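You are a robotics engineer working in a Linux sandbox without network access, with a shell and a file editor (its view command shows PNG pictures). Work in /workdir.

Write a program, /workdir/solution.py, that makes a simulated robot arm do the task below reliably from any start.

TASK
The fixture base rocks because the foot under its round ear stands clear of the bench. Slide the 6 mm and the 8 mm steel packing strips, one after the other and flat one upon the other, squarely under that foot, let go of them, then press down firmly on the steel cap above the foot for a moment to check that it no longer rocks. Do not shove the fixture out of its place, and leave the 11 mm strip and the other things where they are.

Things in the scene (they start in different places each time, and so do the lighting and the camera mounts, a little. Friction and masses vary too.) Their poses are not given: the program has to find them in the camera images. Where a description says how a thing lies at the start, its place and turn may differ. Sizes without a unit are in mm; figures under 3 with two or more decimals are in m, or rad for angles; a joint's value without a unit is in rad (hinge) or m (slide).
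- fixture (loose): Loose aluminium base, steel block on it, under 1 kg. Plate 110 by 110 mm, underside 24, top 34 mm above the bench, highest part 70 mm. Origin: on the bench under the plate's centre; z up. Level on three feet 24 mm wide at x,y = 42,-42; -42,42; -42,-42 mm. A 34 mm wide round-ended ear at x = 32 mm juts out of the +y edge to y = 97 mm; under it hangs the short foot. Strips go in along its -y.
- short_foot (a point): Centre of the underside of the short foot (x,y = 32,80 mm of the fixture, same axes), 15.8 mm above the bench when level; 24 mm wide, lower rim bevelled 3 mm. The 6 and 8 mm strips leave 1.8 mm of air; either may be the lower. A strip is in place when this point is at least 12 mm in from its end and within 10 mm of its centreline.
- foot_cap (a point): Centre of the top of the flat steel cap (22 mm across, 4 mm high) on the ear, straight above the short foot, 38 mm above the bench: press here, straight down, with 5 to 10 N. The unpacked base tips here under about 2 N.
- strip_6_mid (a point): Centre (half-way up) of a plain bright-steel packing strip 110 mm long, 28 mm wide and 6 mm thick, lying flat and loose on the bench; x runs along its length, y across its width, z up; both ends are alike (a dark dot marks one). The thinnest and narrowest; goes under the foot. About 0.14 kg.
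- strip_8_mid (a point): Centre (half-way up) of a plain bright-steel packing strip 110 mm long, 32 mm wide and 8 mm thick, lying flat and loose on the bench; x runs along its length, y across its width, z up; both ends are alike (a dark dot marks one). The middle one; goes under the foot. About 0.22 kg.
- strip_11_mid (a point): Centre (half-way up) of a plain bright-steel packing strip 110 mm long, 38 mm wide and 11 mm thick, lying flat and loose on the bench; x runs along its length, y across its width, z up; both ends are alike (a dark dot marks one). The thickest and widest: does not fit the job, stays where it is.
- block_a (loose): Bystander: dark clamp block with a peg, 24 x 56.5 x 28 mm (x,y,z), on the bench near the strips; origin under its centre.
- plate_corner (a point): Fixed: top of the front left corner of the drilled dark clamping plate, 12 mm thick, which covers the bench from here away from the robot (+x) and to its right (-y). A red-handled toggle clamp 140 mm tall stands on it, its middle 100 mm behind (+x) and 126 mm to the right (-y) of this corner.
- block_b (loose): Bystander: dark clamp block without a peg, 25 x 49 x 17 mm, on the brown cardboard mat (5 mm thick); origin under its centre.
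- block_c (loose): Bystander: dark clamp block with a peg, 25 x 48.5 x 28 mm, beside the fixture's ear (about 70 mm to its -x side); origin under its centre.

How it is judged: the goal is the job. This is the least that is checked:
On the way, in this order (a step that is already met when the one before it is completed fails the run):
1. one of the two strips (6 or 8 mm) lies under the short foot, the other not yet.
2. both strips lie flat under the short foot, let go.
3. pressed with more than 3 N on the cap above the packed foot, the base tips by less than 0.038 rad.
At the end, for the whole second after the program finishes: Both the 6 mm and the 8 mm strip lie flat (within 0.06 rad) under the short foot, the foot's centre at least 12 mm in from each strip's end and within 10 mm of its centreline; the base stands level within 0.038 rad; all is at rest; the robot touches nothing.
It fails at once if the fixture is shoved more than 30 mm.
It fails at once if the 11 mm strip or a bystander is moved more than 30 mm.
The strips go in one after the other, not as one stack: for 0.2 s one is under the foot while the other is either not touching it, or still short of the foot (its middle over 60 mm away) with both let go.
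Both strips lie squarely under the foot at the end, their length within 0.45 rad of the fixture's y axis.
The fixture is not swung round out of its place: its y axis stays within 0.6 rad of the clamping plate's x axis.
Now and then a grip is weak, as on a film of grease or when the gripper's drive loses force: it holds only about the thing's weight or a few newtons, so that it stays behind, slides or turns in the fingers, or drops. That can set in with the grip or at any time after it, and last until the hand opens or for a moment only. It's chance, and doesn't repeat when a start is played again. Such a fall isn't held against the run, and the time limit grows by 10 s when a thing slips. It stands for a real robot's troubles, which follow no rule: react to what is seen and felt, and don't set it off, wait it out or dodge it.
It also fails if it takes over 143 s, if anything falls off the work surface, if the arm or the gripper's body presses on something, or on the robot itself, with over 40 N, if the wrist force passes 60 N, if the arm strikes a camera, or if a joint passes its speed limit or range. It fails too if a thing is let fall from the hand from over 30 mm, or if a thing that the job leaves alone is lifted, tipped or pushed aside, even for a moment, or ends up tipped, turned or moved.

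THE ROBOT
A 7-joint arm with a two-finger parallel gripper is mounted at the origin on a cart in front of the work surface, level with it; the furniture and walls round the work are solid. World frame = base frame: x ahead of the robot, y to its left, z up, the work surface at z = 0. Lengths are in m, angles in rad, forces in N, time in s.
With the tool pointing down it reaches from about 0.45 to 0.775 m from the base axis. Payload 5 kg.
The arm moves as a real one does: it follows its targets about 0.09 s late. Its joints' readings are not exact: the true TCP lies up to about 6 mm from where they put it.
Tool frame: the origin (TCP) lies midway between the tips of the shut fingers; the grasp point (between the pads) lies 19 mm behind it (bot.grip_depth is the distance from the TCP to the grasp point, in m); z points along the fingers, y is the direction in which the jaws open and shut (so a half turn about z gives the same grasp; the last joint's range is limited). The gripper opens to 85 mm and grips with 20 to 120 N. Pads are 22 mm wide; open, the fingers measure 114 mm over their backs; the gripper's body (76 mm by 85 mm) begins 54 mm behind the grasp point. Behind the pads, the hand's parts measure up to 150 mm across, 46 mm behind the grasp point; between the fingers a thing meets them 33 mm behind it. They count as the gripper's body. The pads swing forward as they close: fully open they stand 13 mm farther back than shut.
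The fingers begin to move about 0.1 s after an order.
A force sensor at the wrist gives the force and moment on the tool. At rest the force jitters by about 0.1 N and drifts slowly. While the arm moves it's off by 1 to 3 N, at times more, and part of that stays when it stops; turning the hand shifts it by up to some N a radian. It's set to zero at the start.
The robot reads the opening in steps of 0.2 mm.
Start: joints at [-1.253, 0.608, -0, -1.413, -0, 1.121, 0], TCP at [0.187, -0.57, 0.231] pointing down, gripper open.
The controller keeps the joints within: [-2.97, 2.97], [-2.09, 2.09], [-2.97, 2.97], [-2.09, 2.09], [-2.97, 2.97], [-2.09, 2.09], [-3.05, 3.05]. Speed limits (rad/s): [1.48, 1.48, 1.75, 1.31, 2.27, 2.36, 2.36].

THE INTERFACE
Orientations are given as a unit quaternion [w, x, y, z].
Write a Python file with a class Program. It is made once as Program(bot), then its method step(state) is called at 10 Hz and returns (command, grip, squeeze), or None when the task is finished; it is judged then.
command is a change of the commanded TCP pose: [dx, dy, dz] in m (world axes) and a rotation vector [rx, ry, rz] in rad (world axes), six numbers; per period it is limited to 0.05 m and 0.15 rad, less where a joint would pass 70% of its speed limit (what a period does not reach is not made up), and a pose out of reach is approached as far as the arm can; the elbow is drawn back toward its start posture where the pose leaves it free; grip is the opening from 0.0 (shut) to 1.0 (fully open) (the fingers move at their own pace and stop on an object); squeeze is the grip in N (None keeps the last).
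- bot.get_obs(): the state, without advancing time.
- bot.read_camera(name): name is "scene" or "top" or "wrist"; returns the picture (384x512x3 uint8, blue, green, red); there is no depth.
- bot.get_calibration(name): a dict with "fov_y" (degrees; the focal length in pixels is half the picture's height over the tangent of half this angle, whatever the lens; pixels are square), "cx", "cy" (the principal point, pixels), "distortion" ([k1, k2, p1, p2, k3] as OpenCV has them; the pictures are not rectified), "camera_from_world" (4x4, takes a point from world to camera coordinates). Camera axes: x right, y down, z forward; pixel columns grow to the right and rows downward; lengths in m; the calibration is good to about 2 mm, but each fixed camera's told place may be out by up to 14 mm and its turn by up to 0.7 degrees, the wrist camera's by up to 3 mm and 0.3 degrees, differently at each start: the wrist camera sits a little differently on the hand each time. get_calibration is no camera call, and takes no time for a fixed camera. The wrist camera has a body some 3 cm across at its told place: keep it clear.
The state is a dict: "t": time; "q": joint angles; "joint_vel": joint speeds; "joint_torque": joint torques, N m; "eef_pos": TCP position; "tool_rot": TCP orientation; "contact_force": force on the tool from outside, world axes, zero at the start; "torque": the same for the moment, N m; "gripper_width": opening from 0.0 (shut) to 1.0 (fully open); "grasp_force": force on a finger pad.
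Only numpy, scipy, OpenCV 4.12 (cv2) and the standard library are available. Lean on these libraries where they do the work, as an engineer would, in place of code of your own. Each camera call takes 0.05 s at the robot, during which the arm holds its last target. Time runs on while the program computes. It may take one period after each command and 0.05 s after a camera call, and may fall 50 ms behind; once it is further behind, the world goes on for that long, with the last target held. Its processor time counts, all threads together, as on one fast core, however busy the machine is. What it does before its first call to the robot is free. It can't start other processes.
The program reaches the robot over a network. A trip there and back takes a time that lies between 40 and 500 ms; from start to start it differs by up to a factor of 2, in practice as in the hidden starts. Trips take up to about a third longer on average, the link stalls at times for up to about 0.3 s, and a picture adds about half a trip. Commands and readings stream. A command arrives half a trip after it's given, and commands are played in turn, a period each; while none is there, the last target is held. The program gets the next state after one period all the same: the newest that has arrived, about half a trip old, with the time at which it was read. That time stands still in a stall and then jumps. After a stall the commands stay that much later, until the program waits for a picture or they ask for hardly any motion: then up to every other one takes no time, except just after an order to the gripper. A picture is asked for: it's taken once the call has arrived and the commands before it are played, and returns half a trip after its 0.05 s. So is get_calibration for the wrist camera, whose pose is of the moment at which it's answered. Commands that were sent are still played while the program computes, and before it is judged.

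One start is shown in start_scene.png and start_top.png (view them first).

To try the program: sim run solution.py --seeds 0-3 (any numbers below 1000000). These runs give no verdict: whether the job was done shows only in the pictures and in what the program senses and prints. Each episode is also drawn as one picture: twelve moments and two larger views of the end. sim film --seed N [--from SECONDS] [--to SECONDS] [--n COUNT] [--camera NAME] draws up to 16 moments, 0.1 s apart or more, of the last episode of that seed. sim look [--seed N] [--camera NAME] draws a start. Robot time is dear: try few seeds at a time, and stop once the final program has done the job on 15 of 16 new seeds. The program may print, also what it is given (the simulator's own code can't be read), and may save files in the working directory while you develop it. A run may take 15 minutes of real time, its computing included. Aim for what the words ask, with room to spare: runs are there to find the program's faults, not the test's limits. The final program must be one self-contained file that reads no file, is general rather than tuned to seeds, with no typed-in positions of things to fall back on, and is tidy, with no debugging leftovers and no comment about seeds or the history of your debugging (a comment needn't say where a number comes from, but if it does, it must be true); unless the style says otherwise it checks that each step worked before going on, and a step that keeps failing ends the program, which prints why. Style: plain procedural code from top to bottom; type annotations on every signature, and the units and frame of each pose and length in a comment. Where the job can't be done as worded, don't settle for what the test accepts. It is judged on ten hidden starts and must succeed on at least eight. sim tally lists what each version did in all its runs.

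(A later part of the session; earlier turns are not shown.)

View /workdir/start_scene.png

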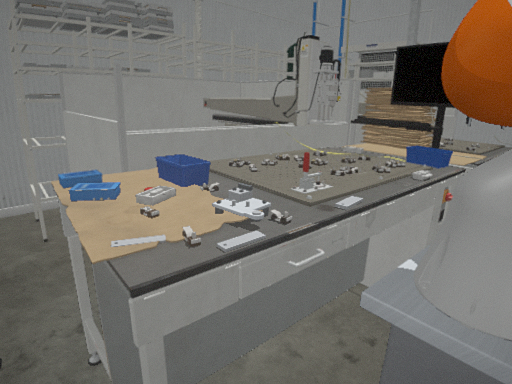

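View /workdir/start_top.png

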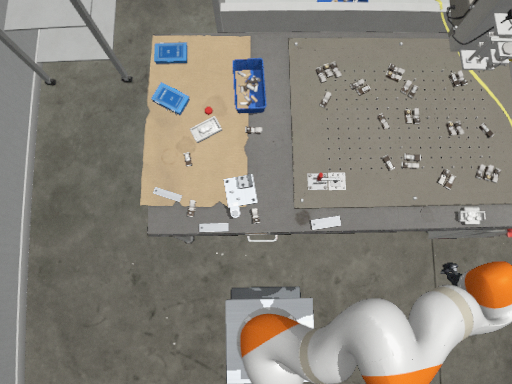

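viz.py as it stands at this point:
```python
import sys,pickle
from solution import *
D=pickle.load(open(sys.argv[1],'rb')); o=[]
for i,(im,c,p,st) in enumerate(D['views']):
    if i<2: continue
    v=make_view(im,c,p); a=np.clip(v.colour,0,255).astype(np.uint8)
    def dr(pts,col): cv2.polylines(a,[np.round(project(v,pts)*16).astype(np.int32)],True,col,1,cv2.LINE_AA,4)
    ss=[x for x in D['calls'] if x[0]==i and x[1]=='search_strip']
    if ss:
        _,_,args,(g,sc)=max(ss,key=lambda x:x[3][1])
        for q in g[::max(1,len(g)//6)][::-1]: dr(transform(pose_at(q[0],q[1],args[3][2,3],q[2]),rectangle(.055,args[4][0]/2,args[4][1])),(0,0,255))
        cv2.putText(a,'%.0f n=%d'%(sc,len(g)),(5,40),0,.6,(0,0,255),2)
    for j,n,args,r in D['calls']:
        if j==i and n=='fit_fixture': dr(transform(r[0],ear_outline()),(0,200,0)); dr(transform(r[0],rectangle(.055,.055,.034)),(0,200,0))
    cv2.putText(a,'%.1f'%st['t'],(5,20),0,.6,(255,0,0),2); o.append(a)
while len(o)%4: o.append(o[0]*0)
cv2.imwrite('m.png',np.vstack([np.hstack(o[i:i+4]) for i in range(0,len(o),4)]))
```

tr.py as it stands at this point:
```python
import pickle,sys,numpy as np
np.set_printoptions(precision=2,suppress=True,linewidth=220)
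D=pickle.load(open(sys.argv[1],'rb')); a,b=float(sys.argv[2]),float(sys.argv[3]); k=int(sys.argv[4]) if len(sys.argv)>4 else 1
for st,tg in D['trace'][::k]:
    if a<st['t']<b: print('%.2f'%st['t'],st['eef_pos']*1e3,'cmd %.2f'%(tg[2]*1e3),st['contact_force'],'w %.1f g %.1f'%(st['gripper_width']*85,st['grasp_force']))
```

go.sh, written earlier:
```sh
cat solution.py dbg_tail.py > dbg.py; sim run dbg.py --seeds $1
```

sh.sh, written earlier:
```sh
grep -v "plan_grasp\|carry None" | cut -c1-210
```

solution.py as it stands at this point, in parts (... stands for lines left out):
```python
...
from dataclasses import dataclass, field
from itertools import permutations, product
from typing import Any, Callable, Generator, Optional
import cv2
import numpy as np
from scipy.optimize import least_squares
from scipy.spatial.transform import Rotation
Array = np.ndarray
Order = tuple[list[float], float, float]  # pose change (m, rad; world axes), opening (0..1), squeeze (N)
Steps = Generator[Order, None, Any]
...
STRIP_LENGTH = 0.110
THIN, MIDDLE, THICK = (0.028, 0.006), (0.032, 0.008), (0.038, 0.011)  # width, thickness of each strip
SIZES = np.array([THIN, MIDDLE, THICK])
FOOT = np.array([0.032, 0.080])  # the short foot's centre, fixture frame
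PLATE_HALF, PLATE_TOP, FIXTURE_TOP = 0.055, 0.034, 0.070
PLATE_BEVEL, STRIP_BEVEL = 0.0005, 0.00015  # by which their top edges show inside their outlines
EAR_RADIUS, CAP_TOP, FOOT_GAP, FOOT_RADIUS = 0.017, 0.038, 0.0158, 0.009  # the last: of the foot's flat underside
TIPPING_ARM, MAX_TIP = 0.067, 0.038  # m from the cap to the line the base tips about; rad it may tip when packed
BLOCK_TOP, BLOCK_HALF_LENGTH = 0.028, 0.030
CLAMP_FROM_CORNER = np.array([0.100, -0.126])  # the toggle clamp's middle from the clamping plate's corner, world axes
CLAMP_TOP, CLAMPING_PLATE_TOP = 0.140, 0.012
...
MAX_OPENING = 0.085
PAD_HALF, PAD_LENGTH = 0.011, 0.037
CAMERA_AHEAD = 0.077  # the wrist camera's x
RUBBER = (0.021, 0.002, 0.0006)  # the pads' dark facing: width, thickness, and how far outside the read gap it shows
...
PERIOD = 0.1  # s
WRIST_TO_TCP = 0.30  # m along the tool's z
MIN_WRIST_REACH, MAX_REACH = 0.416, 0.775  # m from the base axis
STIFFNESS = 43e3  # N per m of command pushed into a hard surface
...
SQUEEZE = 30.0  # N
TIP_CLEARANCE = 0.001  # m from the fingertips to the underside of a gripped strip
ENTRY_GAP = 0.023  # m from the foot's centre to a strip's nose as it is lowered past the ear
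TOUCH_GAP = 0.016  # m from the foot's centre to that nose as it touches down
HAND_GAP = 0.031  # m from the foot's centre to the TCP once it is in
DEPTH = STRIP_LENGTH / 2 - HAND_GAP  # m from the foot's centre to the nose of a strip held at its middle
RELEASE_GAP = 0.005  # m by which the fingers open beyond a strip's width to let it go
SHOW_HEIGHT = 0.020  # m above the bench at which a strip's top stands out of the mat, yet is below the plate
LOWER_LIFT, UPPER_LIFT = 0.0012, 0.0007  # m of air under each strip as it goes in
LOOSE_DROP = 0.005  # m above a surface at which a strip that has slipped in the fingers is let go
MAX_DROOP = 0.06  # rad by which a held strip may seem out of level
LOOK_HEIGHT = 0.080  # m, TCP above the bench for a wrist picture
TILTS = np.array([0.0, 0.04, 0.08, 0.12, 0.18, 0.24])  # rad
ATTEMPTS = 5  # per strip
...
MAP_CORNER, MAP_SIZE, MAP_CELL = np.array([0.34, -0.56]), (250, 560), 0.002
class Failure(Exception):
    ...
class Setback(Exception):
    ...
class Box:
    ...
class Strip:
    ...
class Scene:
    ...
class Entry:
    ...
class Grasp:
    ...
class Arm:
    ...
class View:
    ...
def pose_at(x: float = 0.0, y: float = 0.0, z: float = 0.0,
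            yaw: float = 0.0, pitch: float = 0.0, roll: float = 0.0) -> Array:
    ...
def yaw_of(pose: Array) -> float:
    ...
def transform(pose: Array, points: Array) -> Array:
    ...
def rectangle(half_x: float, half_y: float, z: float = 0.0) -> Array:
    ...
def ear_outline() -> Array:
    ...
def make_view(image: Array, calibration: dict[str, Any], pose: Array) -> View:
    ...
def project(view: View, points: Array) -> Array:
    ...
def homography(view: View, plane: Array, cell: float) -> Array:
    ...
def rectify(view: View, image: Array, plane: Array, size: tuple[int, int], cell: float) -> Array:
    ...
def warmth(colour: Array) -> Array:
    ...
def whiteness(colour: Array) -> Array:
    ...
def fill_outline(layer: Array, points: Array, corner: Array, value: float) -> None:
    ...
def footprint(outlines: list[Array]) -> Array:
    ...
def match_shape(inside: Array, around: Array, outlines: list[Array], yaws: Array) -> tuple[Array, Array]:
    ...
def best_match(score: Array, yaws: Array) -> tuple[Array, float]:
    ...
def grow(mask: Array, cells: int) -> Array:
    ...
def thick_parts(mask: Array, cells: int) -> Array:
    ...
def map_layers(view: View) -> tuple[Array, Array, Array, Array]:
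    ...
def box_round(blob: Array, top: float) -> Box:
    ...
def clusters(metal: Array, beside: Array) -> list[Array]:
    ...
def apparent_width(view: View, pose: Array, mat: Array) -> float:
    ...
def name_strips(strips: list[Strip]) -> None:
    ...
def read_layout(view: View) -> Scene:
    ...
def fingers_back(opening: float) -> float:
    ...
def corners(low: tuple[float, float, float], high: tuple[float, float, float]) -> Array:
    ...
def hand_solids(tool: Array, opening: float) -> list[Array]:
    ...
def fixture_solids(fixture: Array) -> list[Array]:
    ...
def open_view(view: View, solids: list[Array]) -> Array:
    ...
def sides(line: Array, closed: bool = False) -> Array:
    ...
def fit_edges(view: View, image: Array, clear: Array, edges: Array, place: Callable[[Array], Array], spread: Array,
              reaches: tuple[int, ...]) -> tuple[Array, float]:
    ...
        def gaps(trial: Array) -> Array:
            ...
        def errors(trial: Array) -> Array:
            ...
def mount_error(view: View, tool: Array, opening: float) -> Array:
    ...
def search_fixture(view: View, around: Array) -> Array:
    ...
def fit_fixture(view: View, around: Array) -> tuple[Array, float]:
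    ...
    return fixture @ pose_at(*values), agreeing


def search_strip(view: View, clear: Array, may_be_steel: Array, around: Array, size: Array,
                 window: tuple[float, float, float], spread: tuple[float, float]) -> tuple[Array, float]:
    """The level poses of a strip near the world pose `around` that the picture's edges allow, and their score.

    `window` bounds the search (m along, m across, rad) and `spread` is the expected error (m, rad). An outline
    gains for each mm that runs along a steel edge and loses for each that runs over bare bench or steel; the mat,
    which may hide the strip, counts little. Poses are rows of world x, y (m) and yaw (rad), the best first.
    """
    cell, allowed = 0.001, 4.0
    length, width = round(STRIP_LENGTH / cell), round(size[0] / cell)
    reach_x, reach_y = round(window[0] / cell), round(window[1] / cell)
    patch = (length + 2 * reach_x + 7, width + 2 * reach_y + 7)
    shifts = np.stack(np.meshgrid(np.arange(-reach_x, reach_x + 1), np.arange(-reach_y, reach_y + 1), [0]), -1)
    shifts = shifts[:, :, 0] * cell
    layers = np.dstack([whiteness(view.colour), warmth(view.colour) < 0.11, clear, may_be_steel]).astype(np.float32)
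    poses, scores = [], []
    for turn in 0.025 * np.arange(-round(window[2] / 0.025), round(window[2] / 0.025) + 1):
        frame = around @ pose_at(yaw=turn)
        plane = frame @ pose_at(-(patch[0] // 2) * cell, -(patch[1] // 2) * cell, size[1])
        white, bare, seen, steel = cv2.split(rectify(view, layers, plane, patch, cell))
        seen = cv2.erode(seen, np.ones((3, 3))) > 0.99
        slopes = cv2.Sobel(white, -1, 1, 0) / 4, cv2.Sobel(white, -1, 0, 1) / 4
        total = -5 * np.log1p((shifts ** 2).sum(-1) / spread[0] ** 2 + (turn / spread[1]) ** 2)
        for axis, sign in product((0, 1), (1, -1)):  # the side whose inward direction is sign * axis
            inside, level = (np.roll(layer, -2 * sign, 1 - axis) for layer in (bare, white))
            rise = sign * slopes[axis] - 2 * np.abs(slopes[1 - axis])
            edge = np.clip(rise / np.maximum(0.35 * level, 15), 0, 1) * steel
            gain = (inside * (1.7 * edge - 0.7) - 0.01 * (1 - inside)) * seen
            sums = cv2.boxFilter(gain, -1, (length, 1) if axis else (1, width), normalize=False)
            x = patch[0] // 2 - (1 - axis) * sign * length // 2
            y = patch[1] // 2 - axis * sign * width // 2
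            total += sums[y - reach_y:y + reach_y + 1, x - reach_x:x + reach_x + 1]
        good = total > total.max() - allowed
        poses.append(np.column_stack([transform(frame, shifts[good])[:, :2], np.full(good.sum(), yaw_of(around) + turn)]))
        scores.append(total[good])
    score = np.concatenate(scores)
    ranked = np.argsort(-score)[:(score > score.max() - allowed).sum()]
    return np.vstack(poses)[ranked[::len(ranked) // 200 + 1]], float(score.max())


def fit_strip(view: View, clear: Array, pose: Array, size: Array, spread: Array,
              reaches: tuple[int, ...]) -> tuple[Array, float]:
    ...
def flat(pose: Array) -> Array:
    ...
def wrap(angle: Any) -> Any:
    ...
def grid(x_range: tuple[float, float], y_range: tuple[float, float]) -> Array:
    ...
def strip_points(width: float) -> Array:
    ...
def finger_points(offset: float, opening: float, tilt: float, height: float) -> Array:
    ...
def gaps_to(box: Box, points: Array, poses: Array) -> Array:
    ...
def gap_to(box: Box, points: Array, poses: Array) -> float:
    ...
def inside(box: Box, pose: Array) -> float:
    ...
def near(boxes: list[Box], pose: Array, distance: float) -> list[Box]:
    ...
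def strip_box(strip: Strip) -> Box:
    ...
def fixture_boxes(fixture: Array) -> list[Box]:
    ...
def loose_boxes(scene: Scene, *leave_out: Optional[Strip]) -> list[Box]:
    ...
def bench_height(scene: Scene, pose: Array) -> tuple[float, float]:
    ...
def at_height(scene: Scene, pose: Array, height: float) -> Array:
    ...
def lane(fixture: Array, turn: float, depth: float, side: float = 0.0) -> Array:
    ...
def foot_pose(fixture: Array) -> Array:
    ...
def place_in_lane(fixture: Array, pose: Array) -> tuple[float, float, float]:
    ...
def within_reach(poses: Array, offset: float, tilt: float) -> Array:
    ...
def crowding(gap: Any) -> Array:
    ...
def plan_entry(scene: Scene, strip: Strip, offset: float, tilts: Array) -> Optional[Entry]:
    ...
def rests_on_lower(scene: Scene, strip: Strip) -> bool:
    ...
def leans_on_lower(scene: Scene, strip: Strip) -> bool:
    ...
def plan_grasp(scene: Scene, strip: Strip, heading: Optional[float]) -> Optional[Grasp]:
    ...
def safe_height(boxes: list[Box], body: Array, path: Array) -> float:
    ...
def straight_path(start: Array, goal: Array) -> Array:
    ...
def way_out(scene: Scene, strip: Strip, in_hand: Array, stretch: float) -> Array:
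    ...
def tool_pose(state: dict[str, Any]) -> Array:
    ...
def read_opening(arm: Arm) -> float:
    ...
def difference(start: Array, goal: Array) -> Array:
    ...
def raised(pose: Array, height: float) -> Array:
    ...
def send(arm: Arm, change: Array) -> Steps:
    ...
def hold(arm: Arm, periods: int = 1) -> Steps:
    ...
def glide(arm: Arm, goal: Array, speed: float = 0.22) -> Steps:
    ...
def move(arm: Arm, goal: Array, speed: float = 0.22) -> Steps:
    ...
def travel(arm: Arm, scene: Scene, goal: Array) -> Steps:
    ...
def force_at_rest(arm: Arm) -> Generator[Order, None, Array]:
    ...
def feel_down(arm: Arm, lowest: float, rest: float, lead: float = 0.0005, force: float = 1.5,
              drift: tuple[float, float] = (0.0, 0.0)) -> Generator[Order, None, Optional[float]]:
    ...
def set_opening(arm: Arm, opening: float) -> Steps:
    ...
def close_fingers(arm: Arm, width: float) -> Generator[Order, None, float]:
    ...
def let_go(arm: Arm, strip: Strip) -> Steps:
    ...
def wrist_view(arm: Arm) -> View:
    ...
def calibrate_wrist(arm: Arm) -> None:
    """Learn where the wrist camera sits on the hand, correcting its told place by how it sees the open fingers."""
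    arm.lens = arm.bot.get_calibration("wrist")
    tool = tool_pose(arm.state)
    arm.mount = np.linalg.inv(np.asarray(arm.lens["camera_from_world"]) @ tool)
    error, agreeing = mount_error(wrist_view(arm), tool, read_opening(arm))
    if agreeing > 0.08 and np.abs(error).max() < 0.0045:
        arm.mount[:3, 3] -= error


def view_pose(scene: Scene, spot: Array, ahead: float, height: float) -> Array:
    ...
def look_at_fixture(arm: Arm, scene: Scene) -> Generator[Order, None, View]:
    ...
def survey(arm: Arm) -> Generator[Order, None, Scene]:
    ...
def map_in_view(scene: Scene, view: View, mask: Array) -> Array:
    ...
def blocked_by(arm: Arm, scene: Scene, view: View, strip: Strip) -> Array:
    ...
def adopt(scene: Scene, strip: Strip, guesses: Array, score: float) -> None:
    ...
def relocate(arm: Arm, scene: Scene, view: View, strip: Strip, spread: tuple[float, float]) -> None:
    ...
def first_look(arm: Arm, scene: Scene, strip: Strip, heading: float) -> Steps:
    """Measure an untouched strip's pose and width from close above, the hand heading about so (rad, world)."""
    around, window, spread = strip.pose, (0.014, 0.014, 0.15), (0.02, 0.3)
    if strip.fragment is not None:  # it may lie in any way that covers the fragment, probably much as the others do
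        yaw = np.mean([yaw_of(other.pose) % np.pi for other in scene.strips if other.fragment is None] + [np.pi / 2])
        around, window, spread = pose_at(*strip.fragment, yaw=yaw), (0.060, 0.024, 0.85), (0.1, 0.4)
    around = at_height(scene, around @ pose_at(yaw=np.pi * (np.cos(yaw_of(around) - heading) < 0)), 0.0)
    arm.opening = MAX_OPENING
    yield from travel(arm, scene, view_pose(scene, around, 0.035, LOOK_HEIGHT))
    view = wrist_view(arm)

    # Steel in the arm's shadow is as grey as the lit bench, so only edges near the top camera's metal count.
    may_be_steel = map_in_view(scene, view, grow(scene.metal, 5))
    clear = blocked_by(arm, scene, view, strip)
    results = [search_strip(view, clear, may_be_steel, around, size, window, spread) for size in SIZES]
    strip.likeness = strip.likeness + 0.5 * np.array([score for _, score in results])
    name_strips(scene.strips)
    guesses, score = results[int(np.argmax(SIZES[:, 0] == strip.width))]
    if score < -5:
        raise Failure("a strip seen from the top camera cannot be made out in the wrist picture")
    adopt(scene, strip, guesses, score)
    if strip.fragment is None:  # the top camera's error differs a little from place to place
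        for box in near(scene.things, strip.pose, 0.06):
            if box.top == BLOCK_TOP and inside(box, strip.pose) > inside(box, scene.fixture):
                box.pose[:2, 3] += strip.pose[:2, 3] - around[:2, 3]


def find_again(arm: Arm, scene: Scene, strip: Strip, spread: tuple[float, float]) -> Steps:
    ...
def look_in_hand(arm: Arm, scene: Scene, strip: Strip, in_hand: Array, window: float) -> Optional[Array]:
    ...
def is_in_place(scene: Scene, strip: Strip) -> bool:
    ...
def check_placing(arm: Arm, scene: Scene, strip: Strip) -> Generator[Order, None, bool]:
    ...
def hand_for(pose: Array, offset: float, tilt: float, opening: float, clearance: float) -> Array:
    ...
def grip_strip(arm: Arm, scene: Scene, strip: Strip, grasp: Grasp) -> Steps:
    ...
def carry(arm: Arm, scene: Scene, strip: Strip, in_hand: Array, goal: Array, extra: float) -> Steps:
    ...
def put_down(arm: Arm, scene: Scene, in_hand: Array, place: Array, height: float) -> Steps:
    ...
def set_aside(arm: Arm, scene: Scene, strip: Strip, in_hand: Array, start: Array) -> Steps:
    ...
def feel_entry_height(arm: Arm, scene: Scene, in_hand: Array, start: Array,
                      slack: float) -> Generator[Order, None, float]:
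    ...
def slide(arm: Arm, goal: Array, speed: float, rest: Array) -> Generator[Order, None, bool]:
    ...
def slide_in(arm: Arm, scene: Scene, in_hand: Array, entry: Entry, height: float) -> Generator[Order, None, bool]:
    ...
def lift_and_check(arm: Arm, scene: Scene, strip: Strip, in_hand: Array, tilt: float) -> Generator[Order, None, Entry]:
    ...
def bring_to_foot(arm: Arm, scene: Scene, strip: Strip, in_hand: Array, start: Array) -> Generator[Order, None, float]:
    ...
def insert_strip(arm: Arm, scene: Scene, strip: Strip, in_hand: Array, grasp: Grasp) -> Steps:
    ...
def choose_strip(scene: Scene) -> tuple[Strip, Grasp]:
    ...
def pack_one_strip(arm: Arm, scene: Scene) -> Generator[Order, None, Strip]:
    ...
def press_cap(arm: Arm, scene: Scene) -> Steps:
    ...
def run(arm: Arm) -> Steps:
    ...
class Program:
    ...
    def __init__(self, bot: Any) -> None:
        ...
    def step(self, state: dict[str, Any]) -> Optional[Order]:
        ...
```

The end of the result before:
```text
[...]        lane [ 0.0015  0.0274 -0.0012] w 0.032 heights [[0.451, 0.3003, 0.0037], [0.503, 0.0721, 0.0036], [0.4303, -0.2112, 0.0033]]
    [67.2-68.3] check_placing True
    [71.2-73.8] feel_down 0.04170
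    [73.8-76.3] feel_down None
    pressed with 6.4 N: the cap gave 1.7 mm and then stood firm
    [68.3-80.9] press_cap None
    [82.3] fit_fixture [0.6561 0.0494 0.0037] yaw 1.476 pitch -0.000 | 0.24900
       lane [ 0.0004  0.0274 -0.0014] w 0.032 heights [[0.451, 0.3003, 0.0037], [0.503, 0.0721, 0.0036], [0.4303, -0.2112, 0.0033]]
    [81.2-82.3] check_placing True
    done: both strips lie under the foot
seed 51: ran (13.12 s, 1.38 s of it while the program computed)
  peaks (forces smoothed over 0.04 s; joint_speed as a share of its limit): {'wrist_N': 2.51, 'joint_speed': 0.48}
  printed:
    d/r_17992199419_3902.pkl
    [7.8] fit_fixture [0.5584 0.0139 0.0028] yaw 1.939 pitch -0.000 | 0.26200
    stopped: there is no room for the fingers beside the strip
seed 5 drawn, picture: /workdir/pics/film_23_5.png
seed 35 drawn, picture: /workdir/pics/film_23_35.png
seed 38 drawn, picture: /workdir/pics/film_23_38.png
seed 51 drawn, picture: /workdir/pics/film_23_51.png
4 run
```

```bash
cd /workdir && grep -A14 "seed 51: ran" log.txt | cut -c1-200; python3 viz.py d/r_17992199419_3902.pkl; python3 -c "
import cv2,numpy as np
a=cv2.imread('m.png')[:, :1024]; b=cv2.resize(cv2.imread('tops/51.png')[130:250,110:430],(1024,384),interpolation=cv2.INTER_CUBIC); cv2.imwrite('m.png',np.vstack([a,b]))"; python3 tr.py d/r_17992199419_3895.pkl 58 68 2; cat t5.py
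```

View /workdir/m.png

View /workdir/pics/film_23_35.png

```text
seed 51: ran (13.12 s, 1.38 s of it while the program computed)
  peaks (forces smoothed over 0.04 s; joint_speed as a share of its limit): {'wrist_N': 2.51, 'joint_speed': 0.48}
  printed:
    d/r_17992199419_3902.pkl
    [0.0] mount_error [ 0.0005 -0.0009  0.004 ] | 0.14700
    [7.8] fit_fixture [0.5584 0.0139 0.0028] yaw 1.939 pitch -0.000 | 0.26200
    [7.8] plan_grasp Grasp c=1.3 [0.4392 0.3437 1.8708] off=0.004 op=0.048 tilt=0.08 doubt=False
    [7.8] plan_grasp Grasp c=1.2 [0.5292 0.1197 1.5708] off=0.004 op=0.044 tilt=0.08 doubt=False
    [10.5] search_strip n=5 [0.5278 0.0198 1.6208] sd [0.001  0.0001 0.0255] | 49.86935
    [10.5] search_strip n=5 [0.5295 0.0198 1.5958] sd [0.0009 0.0005 0.0187] | 40.87188
    [10.5] search_strip n=2 [0.5325 0.0209 1.5958] sd [0.0006 0.0001 0.0125] | 42.72545
    [10.5] plan_grasp None
    stopped: there is no room for the fingers beside the strip
seed 5 drawn, picture: /workdir/pics/film_23_5.png
seed 35 drawn, picture: /workdir/pics/film_23_35.png
58.06 [393.08 151.47  11.22] cmd 10.77 [-0.17  0.19 -2.82] w 30.8 g 29.9
58.23 [393.07 151.5   11.09] cmd 10.64 [-0.27  0.26 -2.61] w 30.8 g 29.9
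58.37 [393.07 151.47  10.87] cmd 10.42 [-0.06  0.3  -2.62] w 30.8 g 29.9
58.66 [393.08 151.46  10.71] cmd 10.26 [-0.01 -0.03 -2.65] w 30.8 g 29.9
58.83 [393.07 151.48  10.49] cmd 10.04 [ 0.11  0.28 -2.92] w 30.8 g 29.9
59.01 [393.08 151.46  10.33] cmd 9.88 [ 0.18  0.16 -2.92] w 30.8 g 29.9
59.26 [393.07 151.48  10.14] cmd 9.69 [ 0.05  0.08 -2.65] w 30.8 g 29.9
59.45 [393.07 151.46   9.93] cmd 9.48 [ 0.07  0.2  -2.6 ] w 30.8 g 29.9
59.62 [393.07 151.47   9.78] cmd 9.33 [ 0.04  0.25 -2.9 ] w 30.8 g 29.9
59.85 [393.07 151.47   9.58] cmd 9.13 [-0.06  0.28 -2.59] w 30.8 g 29.9
60.00 [393.07 151.46   9.43] cmd 8.98 [ 0.02 -0.06 -2.64] w 30.8 g 29.9
60.23 [393.08 151.47   9.22] cmd 8.91 [-0.03  0.1  -2.35] w 30.8 g 29.9
60.42 [393.08 151.51   9.09] cmd 8.91 [-0.1   0.23 -1.83] w 30.8 g 30.0
60.63 [393.09 151.47   8.95] cmd 9.70 [-0.28  0.19 -1.69] w 30.8 g 30.0
60.83 [393.1  151.46   8.89] cmd 9.70 [-0.18 -0.11 -1.57] w 30.8 g 30.0
61.02 [393.09 151.46   8.98] cmd 9.70 [-0.1   0.26 -1.55] w 30.8 g 30.0
61.24 [393.09 151.46   9.66] cmd 9.70 [-0.05  0.21 -2.74] w 30.8 g 29.9
61.38 [393.08 151.45   9.66] cmd 9.70 [-0.06  0.31 -2.54] w 30.8 g 29.9
61.63 [393.08 151.46   9.66] cmd 9.70 [-0.11  0.18 -2.56] w 30.8 g 29.9
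61.85 [393.09 151.44   9.66] cmd 9.70 [-0.32  0.5  -2.68] w 30.8 g 29.9
62.04 [393.75 150.96   9.66] cmd 9.70 [-0.19  0.47 -2.02] w 30.8 g 29.9
62.23 [395.59 149.42   9.66] cmd 9.70 [-0.01  0.01 -2.64] w 30.8 g 29.9
62.44 [398.37 147.13   9.66] cmd 9.70 [ 0.29  0.52 -3.01] w 30.8 g 29.9
62.62 [400.75 145.23   9.66] cmd 9.70 [ 0.03 -0.17 -2.26] w 30.8 g 29.9
62.83 [403.02 143.37   9.66] cmd 9.70 [-0.12 -0.4  -2.42] w 30.8 g 29.9
63.02 [403.88 142.66   9.66] cmd 9.70 [-0.46  0.01 -2.43] w 30.8 g 29.9
63.21 [404.95 141.8    9.66] cmd 9.70 [-0.03 -0.1  -2.29] w 30.8 g 29.9
63.43 [409.01 138.52   9.66] cmd 9.70 [-0.08  0.73 -2.69] w 30.8 g 29.9
63.66 [415.82 132.95   9.65] cmd 9.70 [-0.36 -0.24 -2.93] w 30.8 g 29.9
63.84 [422.31 127.67   9.65] cmd 9.70 [-0.23 -0.25 -2.45] w 30.8 g 29.9
63.98 [427.24 123.68   9.65] cmd 9.70 [-0.03  0.03 -2.8 ] w 30.8 g 29.9
64.25 [434.82 117.47   9.65] cmd 9.70 [ 0.25  0.14 -2.26] w 30.8 g 29.9
64.44 [437.78 115.08   9.65] cmd 9.70 [ 0.06  0.11 -2.98] w 30.8 g 29.9
64.66 [437.99 113.86   9.65] cmd 9.70 [ 0.03  0.72 -2.07] w 30.8 g 29.9
64.85 [435.98 110.56   9.64] cmd 9.70 [ 0.62 -0.02 -2.42] w 30.8 g 29.9
65.06 [433.88 106.9    9.67] cmd 9.70 [ 0.1  -0.01 -2.75] w 30.8 g 29.9
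65.23 [433.24 105.66   9.66] cmd 9.70 [-0.    0.91 -2.38] w 30.8 g 29.9
65.44 [432.33 101.85   9.64] cmd 9.70 [ 1.05  0.14 -2.89] w 30.8 g 29.9
65.64 [431.39  97.66   9.65] cmd 9.70 [ 0.23  0.27 -2.42] w 30.8 g 29.9
65.82 [431.18  96.26   9.66] cmd 9.70 [ 0.6   1.07 -2.75] w 30.8 g 29.9
66.01 [431.45  93.03   9.65] cmd 9.70 [ 0.23  1.05 -3.02] w 30.8 g 30.0
66.25 [431.93  87.83   9.65] cmd 9.70 [ 0.03 -0.16 -2.74] w 30.8 g 30.0
66.42 [432.02  86.91   9.66] cmd 9.42 [ 0.41  0.33 -2.2 ] w 30.8 g 30.0
66.66 [432.02  86.91   9.66] cmd 9.42 [ 0.32  0.33 -2.29] w 30.8 g 30.0
66.85 [432.02  86.91   9.65] cmd 9.42 [ 0.27  0.47 -2.14] w 30.8 g 30.0
67.03 [432.04  86.95   9.43] cmd 9.42 [ 0.36  0.59 -0.5 ] w 32.2 g 0.0
67.18 [432.08  86.93   9.42] cmd 26.69 [ 0.45  0.37 -0.12] w 36.9 g 0.0
67.43 [432.08  86.93   9.42] cmd 54.64 [ 0.36  0.32 -0.2 ] w 36.9 g 0.0
67.62 [431.99  86.9   11.57] cmd 64.54 [ 0.17  0.25 -0.88] w 36.9 g 0.0
67.77 [431.98  86.92  24.69] cmd 94.56 [-0.08  0.53 -2.  ] w 36.9 g 0.0
import time,pickle,glob
from solution import *
np.set_printoptions(precision=3,suppress=True)
c=pickle.load(open(sorted(glob.glob('d/e_*'))[0],'rb'))[0][2]
for i in range(120):
  try:
    sc=read_layout(make_view(cv2.imread(f'tops/{i}.png'),c,np.linalg.inv(c['camera_from_world'])))
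    sh=np.array([.48,-.10])-(sc.things[-2].pose[:2,3]-[.5,-.5])
    for it in sc.things+sc.strips: it.pose[:2,3]+=sh
    sc.fixture[:2,3]+=sh; sc.front+=sh[0]
    print(i,flat(lane(sc.fixture,0,.055)),end=' ')
    for k in range(2):
      t=time.process_time(); s,g=choose_strip(sc); t=time.process_time()-t
      e=plan_entry(sc,s,g.offset,np.array([g.tilt]))
      print('| %d c%.1f off%.0f op%.0f tilt%.2f'%(s.thickness*1e3,g.cost,g.offset*1e3,g.opening*1e3,g.tilt),e and 'a%.2f s%.2f sd%.0f d%.0f'%(e.approach,e.skew,e.side*1e3,e.depth*1e3),'t%.2f'%t,end=' ')
      s.pose=lane(sc.fixture,e.skew,e.depth,e.side) if e else lane(sc.fixture,0,.024); sc.lower=s
    print()
  except Failure as e: print(i,e)
```

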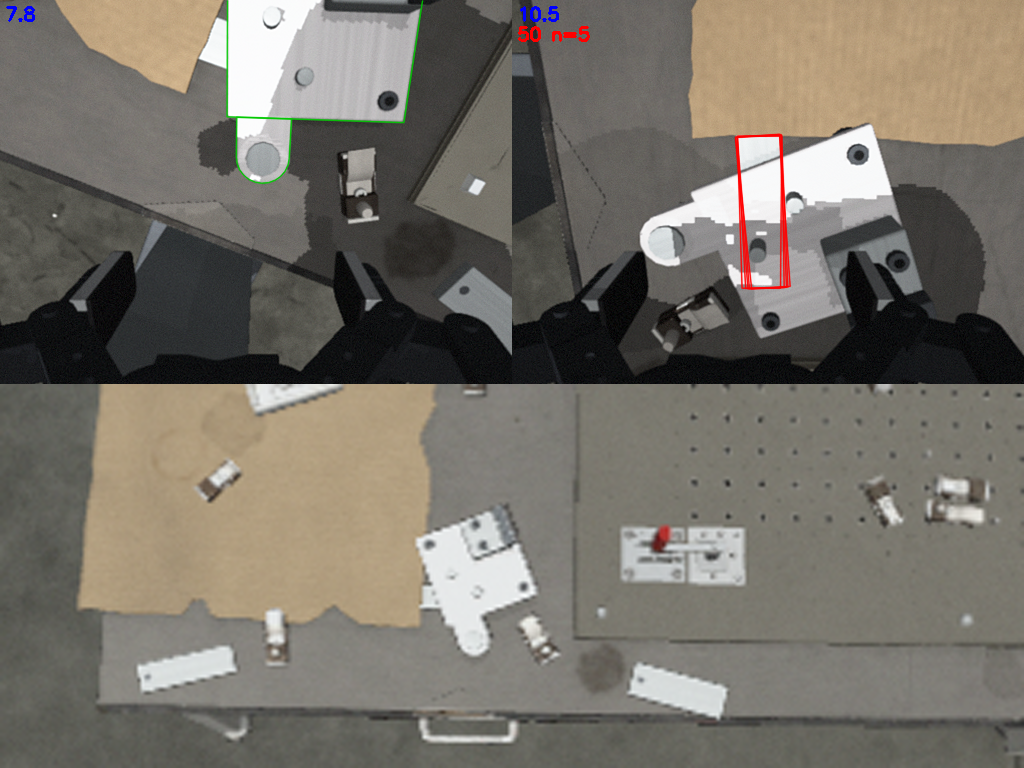

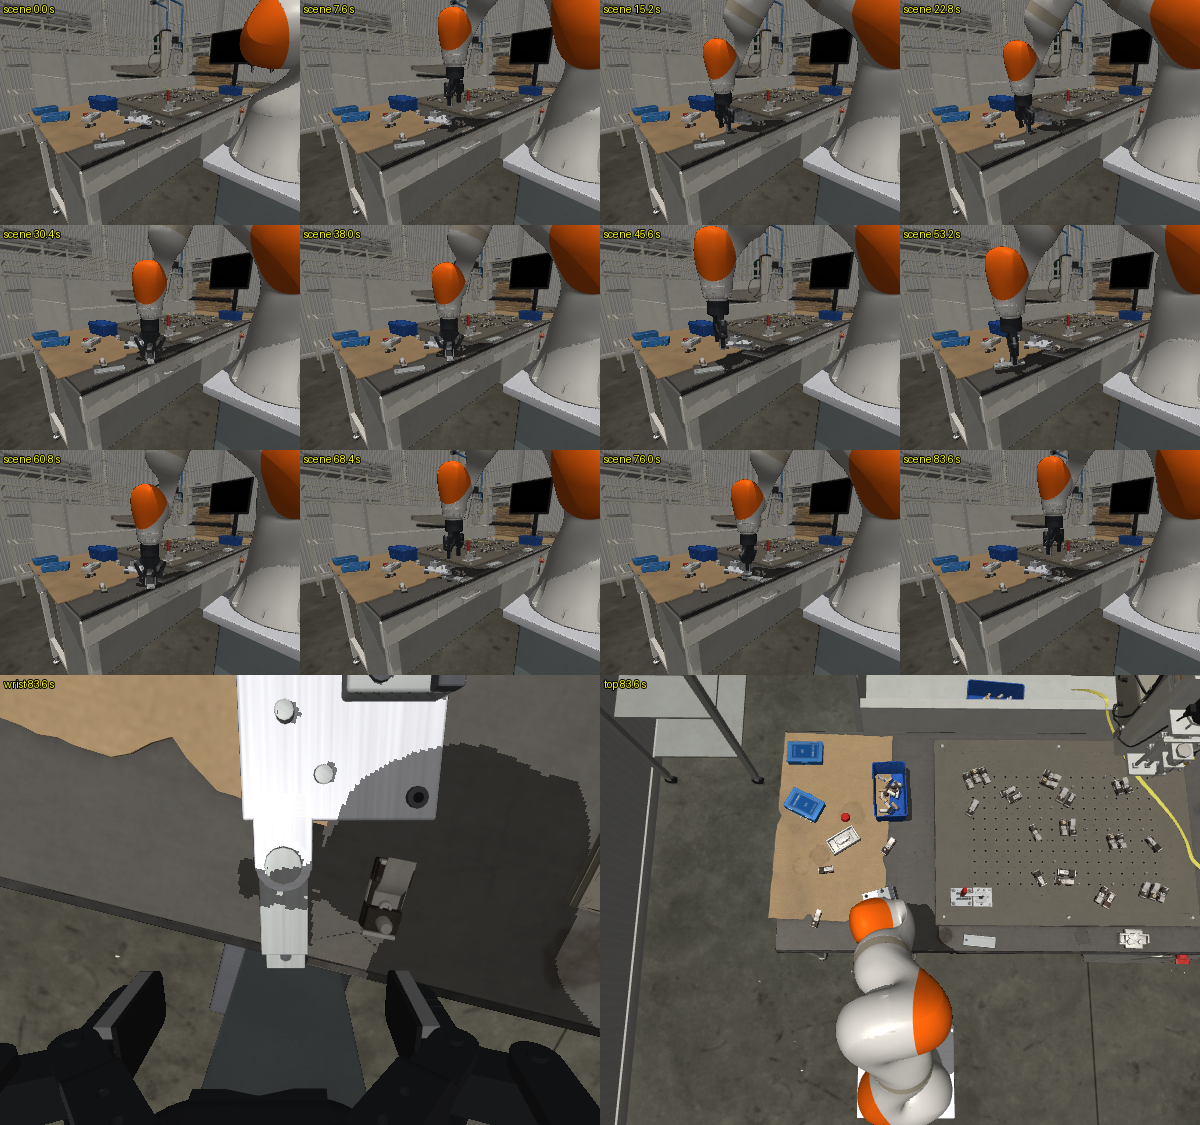

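```bash
cd /workdir && cat > e.py <<'EOF'
exec(open('ed.py').read())
rep('''                 window: tuple[float, float, float], spread: tuple[float, float]) -> tuple[Array, float]:''',
'''                 window: tuple[float, float, float], spread: tuple[float, float],
                 keep_out: Optional[Box] = None) -> tuple[Array, float]:''')
rep('''    `window` bounds the search (m along, m across, rad) and `spread` is the expected error (m, rad). An outline
    gains for each mm that runs along a steel edge and loses for each that runs over bare bench or steel; the mat,
    which may hide the strip, counts little. Poses are rows of world x, y (m) and yaw (rad), the best first.
''','''    `window` bounds the search (m along, m across, rad), `spread` is the expected error (m, rad), and the strip's
    middle is not inside `keep_out`. An outline gains for each mm that runs along a steel edge and loses for each
    that runs over bare bench or steel; the mat, which may hide the strip, counts little.
    Poses are rows of world x, y (m) and yaw (rad), the best first.
''')
rep('''        good = total > total.max() - allowed
        poses.append(np.column_stack([transform(frame, shifts[good])[:, :2], np.full(good.sum(), yaw_of(around) + turn)]))
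''','''        spots = transform(frame, shifts) * [1, 1, 0] + [0, 0, yaw_of(around) + turn]
        if keep_out:
            total[gaps_to(keep_out, np.zeros((1, 2)), spots) < 0] -= 1000
        good = total > total.max() - allowed
        poses.append(spots[good])
''')
rep('''    results = [search_strip(view, clear, may_be_steel, around, size, window, spread) for size in SIZES]''',
'''    plate = Box(scene.fixture, (PLATE_HALF + 0.010, PLATE_HALF + 0.010), PLATE_TOP)
    results = [search_strip(view, clear, may_be_steel, around, size, window, spread, plate) for size in SIZES]''')
rep('np.abs(error).max() < 0.0045','np.abs(error).max() < 0.0055')
done()
EOF
python3 e.py;  bash go.sh 51,64,96,27 | tee log.txt | bash sh.sh | grep -v "mount_err"
```

```text
seed 51: ran (93.89 s, 1.87 s of it while the program computed)
  peaks (forces smoothed over 0.04 s; joint_speed as a share of its limit): {'wrist_N': 16.63, 'joint_speed': 0.54}
  printed:
    d/r_17992201128_4035.pkl
    [7.7] fit_fixture [0.5584 0.0139 0.0028] yaw 1.939 pitch -0.000 | 0.26200
    [10.5] search_strip n=128 [0.5253 0.0709 1.6958] sd [0.0017 0.0117 0.0416] | 24.10498
    [10.5] search_strip n=181 [0.5282 0.0721 1.6458] sd [0.0015 0.0122 0.0457] | 11.57986
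    [10.5] search_strip n=122 [0.5312 0.0731 1.6208] sd [0.0016 0.0118 0.042 ] | 13.57099
    [17.5-28.0] feel_down -0.00116
    [28.8-30.0] close_fingers 0.02673
    [31.0] search_strip n=4 [ 0.5229  0.0869 -1.4806] sd [0.0005 0.0005 0.    ] | 60.92699
    [31.0] look_in_hand [0.0033 0.0003 0.0007]
    [36.1] search_strip n=1 [ 0.4086 -0.0302  0.6173] sd [0. 0. 0.] | 145.24534
    [36.1] look_in_hand [-0.0004 -0.0005  0.0025]
    [39.5-44.4] feel_down 0.00420
    [36.1-44.4] feel_entry_height 0.00277
       entry [0.57   0.25   0.     0.     0.0355 0.08  ] h 0.00277
    [48.5] slid; force range [1.0872 1.2793 0.6458]
    [50.8] fit_fixture [0.5584 0.0145 0.0029] yaw 1.938 pitch -0.000 | 0.26600
    [50.8] search_strip n=6 [0.4541 0.008  0.3679] sd [0.0005 0.0005 0.0118] | 110.87448
       lane [-0.0076  0.0348 -0.0005] w 0.028 heights [[0.5228, 0.1, 0.0032], [0.4087, -0.0302, 0.0028]]
    [49.6-50.8] check_placing True
    [53.9] search_strip n=2 [0.4386 0.3466 1.7958] sd [0.     0.     0.0125] | 55.54831
    [53.9] search_strip n=1 [0.4363 0.3471 1.8208] sd [0. 0. 0.] | 225.19684
    [53.9] search_strip n=2 [0.4402 0.3481 1.8208] sd [0.0034 0.0009 0.    ] | 39.65410
    [57.2-59.6] feel_down 0.00148
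    [60.5-61.6] close_fingers 0.03081
    [62.7] search_strip n=1 [0.4363 0.3471 1.8208] sd [0. 0. 0.] | 101.95173
    [62.7] look_in_hand [0.0002 0.0004 0.0032]
    [66.7] search_strip n=1 [ 0.3986 -0.0131  0.3674] sd [0. 0. 0.] | 122.76888
    [66.7] look_in_hand [-0.0004  0.      0.0107]
    [69.6-72.2] feel_down 0.00986
    [66.7-72.2] feel_entry_height 0.00877
       entry [ 0.5032  0.      0.     -0.0005  0.0255  0.08  ] h 0.00877
    [76.2] slid; force range [0.8672 0.9426 1.0238]
    [78.6] fit_fixture [0.5584 0.0147 0.0029] yaw 1.939 pitch -0.000 | 0.26600
    [78.6] search_strip n=6 [0.4435 0.0052 0.3671] sd [0.0005 0.0005 0.0118] | 151.04847
       lane [-0.0091  0.0249 -0.0004] w 0.032 heights [[0.5228, 0.1, 0.0032], [0.4087, -0.0302, 0.0028], [0.4373, 0.3432, 0.0035]]
    [77.4-78.6] check_placing True
    [81.8-84.5] feel_down 0.04078
    [84.5-87.4] feel_down None
    pressed with 6.5 N: the cap gave 1.5 mm and then stood firm
    [78.6-90.2] press_cap None
    [91.6] fit_fixture [0.5586 0.0147 0.0028] yaw 1.938 pitch -0.000 | 0.26500
    [91.6] search_strip n=2 [0.4442 0.0048 0.3588] sd [0.0005 0.0002 0.    ] | 151.30469
       lane [-0.0083  0.0252 -0.0004] w 0.032 heights [[0.5228, 0.1, 0.0032], [0.4087, -0.0302, 0.0028], [0.4373, 0.3432, 0.0035]]
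    [90.5-91.6] check_placing True
    done: both strips lie under the foot
seed 64: ran (87.7 s, 1.36 s of it while the program computed)
  peaks (forces smoothed over 0.04 s; joint_speed as a share of its limit): {'wrist_N': 15.82, 'joint_speed': 0.7}
  printed:
    d/r_17992201130_4031.pkl
    [6.6] fit_fixture [0.672  0.0398 0.0033] yaw 1.644 pitch -0.000 | 0.28700
    [9.8] search_strip n=12 [0.5074 0.2034 1.6108] sd [0.0001 0.0034 0.    ] | 52.76813
    [9.8] search_strip n=13 [0.5094 0.2035 1.6108] sd [0.0001 0.0037 0.    ] | 50.88774
    [9.8] search_strip n=28 [0.5135 0.2017 1.6108] sd [0.0005 0.0041 0.    ] | 48.83492
    [14.1-17.9] feel_down 0.00143
    [18.9-19.8] close_fingers 0.02673
    [21.1] search_strip n=1 [0.5084 0.204  1.6108] sd [0. 0. 0.] | 125.83519
    [21.1] look_in_hand [-0.002   0.0017  0.0346]
    [24.9] search_strip n=2 [0.512  0.0601 0.0737] sd [0.     0.0005 0.    ] | 108.27041
    [24.9] look_in_hand [ 0.0001 -0.0007 -0.005 ]
    [28.1-32.3] feel_down 0.00428
    [24.9-32.3] feel_entry_height 0.00372
       entry [0.    0.    0.    0.    0.026 0.   ] h 0.00372
    [35.6] slid; force range [0.9896 0.7274 0.8578]
    [38.2] fit_fixture [0.672  0.0402 0.0032] yaw 1.644 pitch -0.000 | 0.27000
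    [38.2] search_strip n=5 [0.5599 0.0636 0.0733] sd [0.0005 0.0005 0.01  ] | 79.61765
       lane [0.0056 0.0252 0.0002] w 0.028 heights [[0.5074, 0.2019, 0.0037], [0.512, 0.0601, 0.0037]]
    [36.8-38.2] check_placing True
    [43.6] search_strip n=1 [ 0.4933  0.3594 -1.4508] sd [0. 0. 0.] | 87.45561
    [43.6] search_strip n=1 [ 0.4913  0.3591 -1.4508] sd [0. 0. 0.] | 269.34690
    [43.6] search_strip n=2 [ 0.4943  0.3595 -1.4508] sd [0.0001 0.0005 0.    ] | 136.92801
    [47.4-50.1] feel_down 0.00121
    [51.0-52.1] close_fingers 0.03081
    [53.1] search_strip n=2 [ 0.4913  0.3591 -1.4508] sd [0.0001 0.0005 0.    ] | 114.14871
    [53.1] look_in_hand [-0.     -0.0002  0.0139]
    [57.0] search_strip n=1 [0.512  0.0609 0.0721] sd [0. 0. 0.] | 110.10503
    [57.0] look_in_hand [-0.     -0.0005  0.0017]
    [59.9-62.6] feel_down 0.00993
    [57.0-62.6] feel_entry_height 0.00972
       entry [0.0898 0.     0.     0.0002 0.028  0.    ] h 0.00972
    [66.7] slid; force range [1.1776 1.0454 0.891 ]
    [69.3] fit_fixture [0.672  0.0404 0.0032] yaw 1.644 pitch -0.000 | 0.26000
    [69.3] search_strip n=2 [0.562  0.0645 0.0727] sd [0.0005 0.     0.    ] | 83.62872
       lane [-0.      0.0275  0.0001] w 0.032 heights [[0.5074, 0.2019, 0.0037], [0.512, 0.0601, 0.0037], [0.4908, 0.3631, 0.0041]]
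    [67.8-69.3] check_placing True
    [72.7-75.8] feel_down 0.04175
    [75.8-79.1] feel_down None
    pressed with 6.0 N: the cap gave 1.7 mm and then stood firm
    [69.3-83.8] press_cap None
    [85.2] fit_fixture [0.6721 0.0404 0.0032] yaw 1.644 pitch -0.000 | 0.25900
    [85.2] search_strip n=3 [0.5625 0.0646 0.0727] sd [0.0004 0.0005 0.0118] | 83.32775
       lane [0.0084 0.027  0.0007] w 0.032 heights [[0.5074, 0.2019, 0.0037], [0.512, 0.0601, 0.0037], [0.4908, 0.3631, 0.0041]]
    [84.1-85.2] check_placing True
    done: both strips lie under the foot
seed 96: ran (89.7 s, 1.9 s of it while the program computed)
  peaks (forces smoothed over 0.04 s; joint_speed as a share of its limit): {'wrist_N': 20.22, 'joint_speed': 0.53}
  printed:
    d/r_17992201129_4034.pkl
    [8.7] fit_fixture [0.5765 0.0484 0.003 ] yaw 1.804 pitch -0.000 | 0.27900
    [12.7] search_strip n=2 [ 0.488   0.1123 -1.5708] sd [0.     0.0005 0.    ] | 101.66078
    [12.7] search_strip n=3 [ 0.49    0.1113 -1.5708] sd [0.0005 0.0005 0.    ] | 100.80592
    [12.7] search_strip n=3 [ 0.494   0.1103 -1.5708] sd [0.0005 0.0005 0.    ] | 98.32182
    [16.7-20.4] feel_down 0.00112
    [21.4-22.5] close_fingers 0.02673
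    [24.5] search_strip n=1 [ 0.488   0.1477 -1.5708] sd [0. 0. 0.] | 98.82012
    [24.5] look_in_hand [-0.0005  0.0002  0.0213]
    [28.6] search_strip n=2 [0.4189 0.0319 0.3823] sd [0.0005 0.0002 0.    ] | 101.33905
    [28.6] look_in_hand [0.0001 0.0001 0.0155]
    [31.7-36.8] feel_down 0.00367
    [28.6-36.8] feel_entry_height 0.00312
       entry [0.15   0.15   0.     0.     0.0275 0.    ] h 0.00312
    [40.7] slid; force range [1.666  0.9701 1.2384]
    [43.3] fit_fixture [0.5764 0.0489 0.003 ] yaw 1.803 pitch -0.000 | 0.28600
    [43.3] search_strip n=2 [0.4643 0.0556 0.2583] sd [0.0001 0.0005 0.0125] | 111.33336
       lane [0.0141 0.0274 0.0002] w 0.028 heights [[0.488, 0.1158, 0.0034], [0.4189, 0.0319, 0.0031]]
    [42.0-43.3] check_placing True
    [46.5] search_strip n=2 [0.5257 0.2543 1.5958] sd [0.     0.     0.0125] | 74.14213
    [46.5] search_strip n=3 [0.5237 0.2542 1.5708] sd [0.     0.0005 0.0118] | 241.04988
    [46.5] search_strip n=2 [0.5206 0.2551 1.5958] sd [0.     0.     0.0125] | 139.64150
    [50.0-52.7] feel_down 0.00104
    [53.7-54.9] close_fingers 0.03081
    [56.0] search_strip n=4 [0.5246 0.2545 1.5791] sd [0.0005 0.0005 0.    ] | 119.96530
    [56.0] look_in_hand [ 0.0005 -0.0008  0.0012]
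    [59.5] search_strip n=1 [0.4194 0.029  0.433 ] sd [0. 0. 0.] | 64.33046
    [59.5] look_in_hand [-0.0001 -0.0003  0.0061]
    [62.2-65.0] feel_down 0.00932
    [59.5-65.0] feel_entry_height 0.00911
       entry [0.3945 0.2    0.     0.0002 0.0285 0.    ] h 0.00911
    [69.6] slid; force range [0.9475 0.9953 1.2077]
    [72.0] fit_fixture [0.5764 0.0491 0.0029] yaw 1.803 pitch -0.000 | 0.28200
    [72.0] search_strip n=1 [0.4653 0.0558 0.2317] sd [0. 0. 0.] | 128.97289
       lane [-0.0003  0.0284 -0.    ] w 0.032 heights [[0.488, 0.1158, 0.0034], [0.4189, 0.0319, 0.0031], [0.5237, 0.2505, 0.0039]]
    [70.8-72.0] check_placing True
    [75.5-78.0] feel_down 0.04109
    [78.0-81.1] feel_down None
    pressed with 6.6 N: the cap gave 1.7 mm and then stood firm
    [72.0-85.7] press_cap None
    [87.2] fit_fixture [0.5764 0.0489 0.003 ] yaw 1.802 pitch -0.000 | 0.28500
    [87.2] search_strip n=2 [0.4653 0.0558 0.2317] sd [0.0005 0.0001 0.    ] | 128.27678
       lane [0.0002 0.028  0.0002] w 0.032 heights [[0.488, 0.1158, 0.0034], [0.4189, 0.0319, 0.0031], [0.5237, 0.2505, 0.0039]]
    [86.0-87.2] check_placing True
    done: both strips lie under the foot
seed 27: ran (75.53 s, 2.61 s of it while the program computed)
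  peaks (forces smoothed over 0.04 s; joint_speed as a share of its limit): {'wrist_N': 17.8, 'joint_speed': 0.46}
  printed:
    d/r_17992201131_4033.pkl
    [5.6] fit_fixture [0.6033 0.028  0.0036] yaw 1.217 pitch -0.000 | 0.29800
    [9.2] search_strip n=3 [ 0.4145 -0.2724 -1.5108] sd [0.0001 0.0004 0.0118] | 258.10714
    [9.2] search_strip n=1 [ 0.4126 -0.2725 -1.5108] sd [0. 0. 0.] | 117.21913
    [9.2] search_strip n=3 [ 0.4195 -0.2711 -1.5108] sd [0.0047 0.0004 0.0118] | 30.71449
    [12.8-16.5] feel_down 0.00099
    [17.3-18.3] close_fingers 0.02673
    [19.2] search_strip n=2 [ 0.4145 -0.2721 -1.4941] sd [0.     0.0005 0.    ] | 172.15690
    [19.2] look_in_hand [0.0005 0.0005 0.0012]
    [22.8] search_strip n=1 [0.4614 0.082  0.0458] sd [0. 0. 0.] | 171.43759
    [22.8] look_in_hand [-0.0002  0.0001  0.0039]
    [25.2-25.9] feel_down 0.00539
    [22.8-25.9] feel_entry_height 0.00484
       entry [6.3456 0.4    0.25   0.     0.024  0.    ] h 0.00484
    [29.2] slid; force range [1.6866 1.5012 0.608 ]
    [31.5] fit_fixture [0.6031 0.0284 0.0034] yaw 1.218 pitch -0.000 | 0.29000
    [31.5] search_strip n=2 [ 0.5076  0.09   -0.0784] sd [0.     0.0005 0.0125] | 52.67706
       lane [0.2617 0.0233 0.0006] w 0.028 heights [[0.4125, -0.2472, 0.0032]]
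    [30.3-31.5] check_placing True
    [35.0] search_strip n=3 [0.4737 0.3108 1.3908] sd [0.0018 0.0003 0.0118] | 71.64054
    [35.0] search_strip n=1 [0.4755 0.3105 1.4158] sd [0. 0. 0.] | 250.93438
    [35.0] search_strip n=2 [0.4798 0.3107 1.3908] sd [0.0001 0.0001 0.0125] | 81.42993
    [38.3-41.9] feel_down 0.00083
    [42.8-43.7] close_fingers 0.03081
    [44.7] search_strip n=1 [0.4756 0.3115 1.4158] sd [0. 0. 0.] | 182.22396
    [44.7] look_in_hand [0.001  0.0001 0.0128]
    [47.8] search_strip n=1 [0.461  0.0832 0.049 ] sd [0. 0. 0.] | 173.67326
    [47.8] look_in_hand [-0.0001 -0.0002  0.0068]
    [50.2-53.0] feel_down 0.00938
    [47.8-53.0] feel_entry_height 0.00916
       entry [6.1678 0.4    0.25   0.0006 0.024  0.    ] h 0.00916
    [57.0] slid; force range [1.2295 1.0449 1.4636]
    [59.2] fit_fixture [0.6031 0.0286 0.0033] yaw 1.218 pitch -0.000 | 0.28700
    [59.2] search_strip n=4 [ 0.5073  0.0899 -0.1026] sd [0.0005 0.0005 0.    ] | 60.69646
       lane [ 0.2499  0.0235 -0.0001] w 0.032 heights [[0.4125, -0.2472, 0.0032], [0.4717, 0.2858, 0.0037]]
    [58.1-59.2] check_placing True
    [62.3-65.0] feel_down 0.04142
    [65.0-67.4] feel_down None
    pressed with 6.5 N: the cap gave 1.7 mm and then stood firm
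    [59.2-72.0] press_cap None
    [73.4] fit_fixture [0.6031 0.0283 0.0035] yaw 1.217 pitch -0.000 | 0.28800
    [73.4] search_strip n=2 [ 0.5077  0.0894 -0.1026] sd [0.     0.0005 0.0125] | 64.14081
       lane [0.2637 0.0234 0.001 ] w 0.032 heights [[0.4125, -0.2472, 0.0032], [0.4717, 0.2858, 0.0037]]
    [72.3-73.4] check_placing True
    done: both strips lie under the foot
seed 27 drawn, picture: /workdir/pics/film_27_27.png
seed 51 drawn, picture: /workdir/pics/film_27_51.png
seed 64 drawn, picture: /workdir/pics/film_27_64.png
seed 96 drawn, picture: /workdir/pics/film_27_96.png
4 run
```

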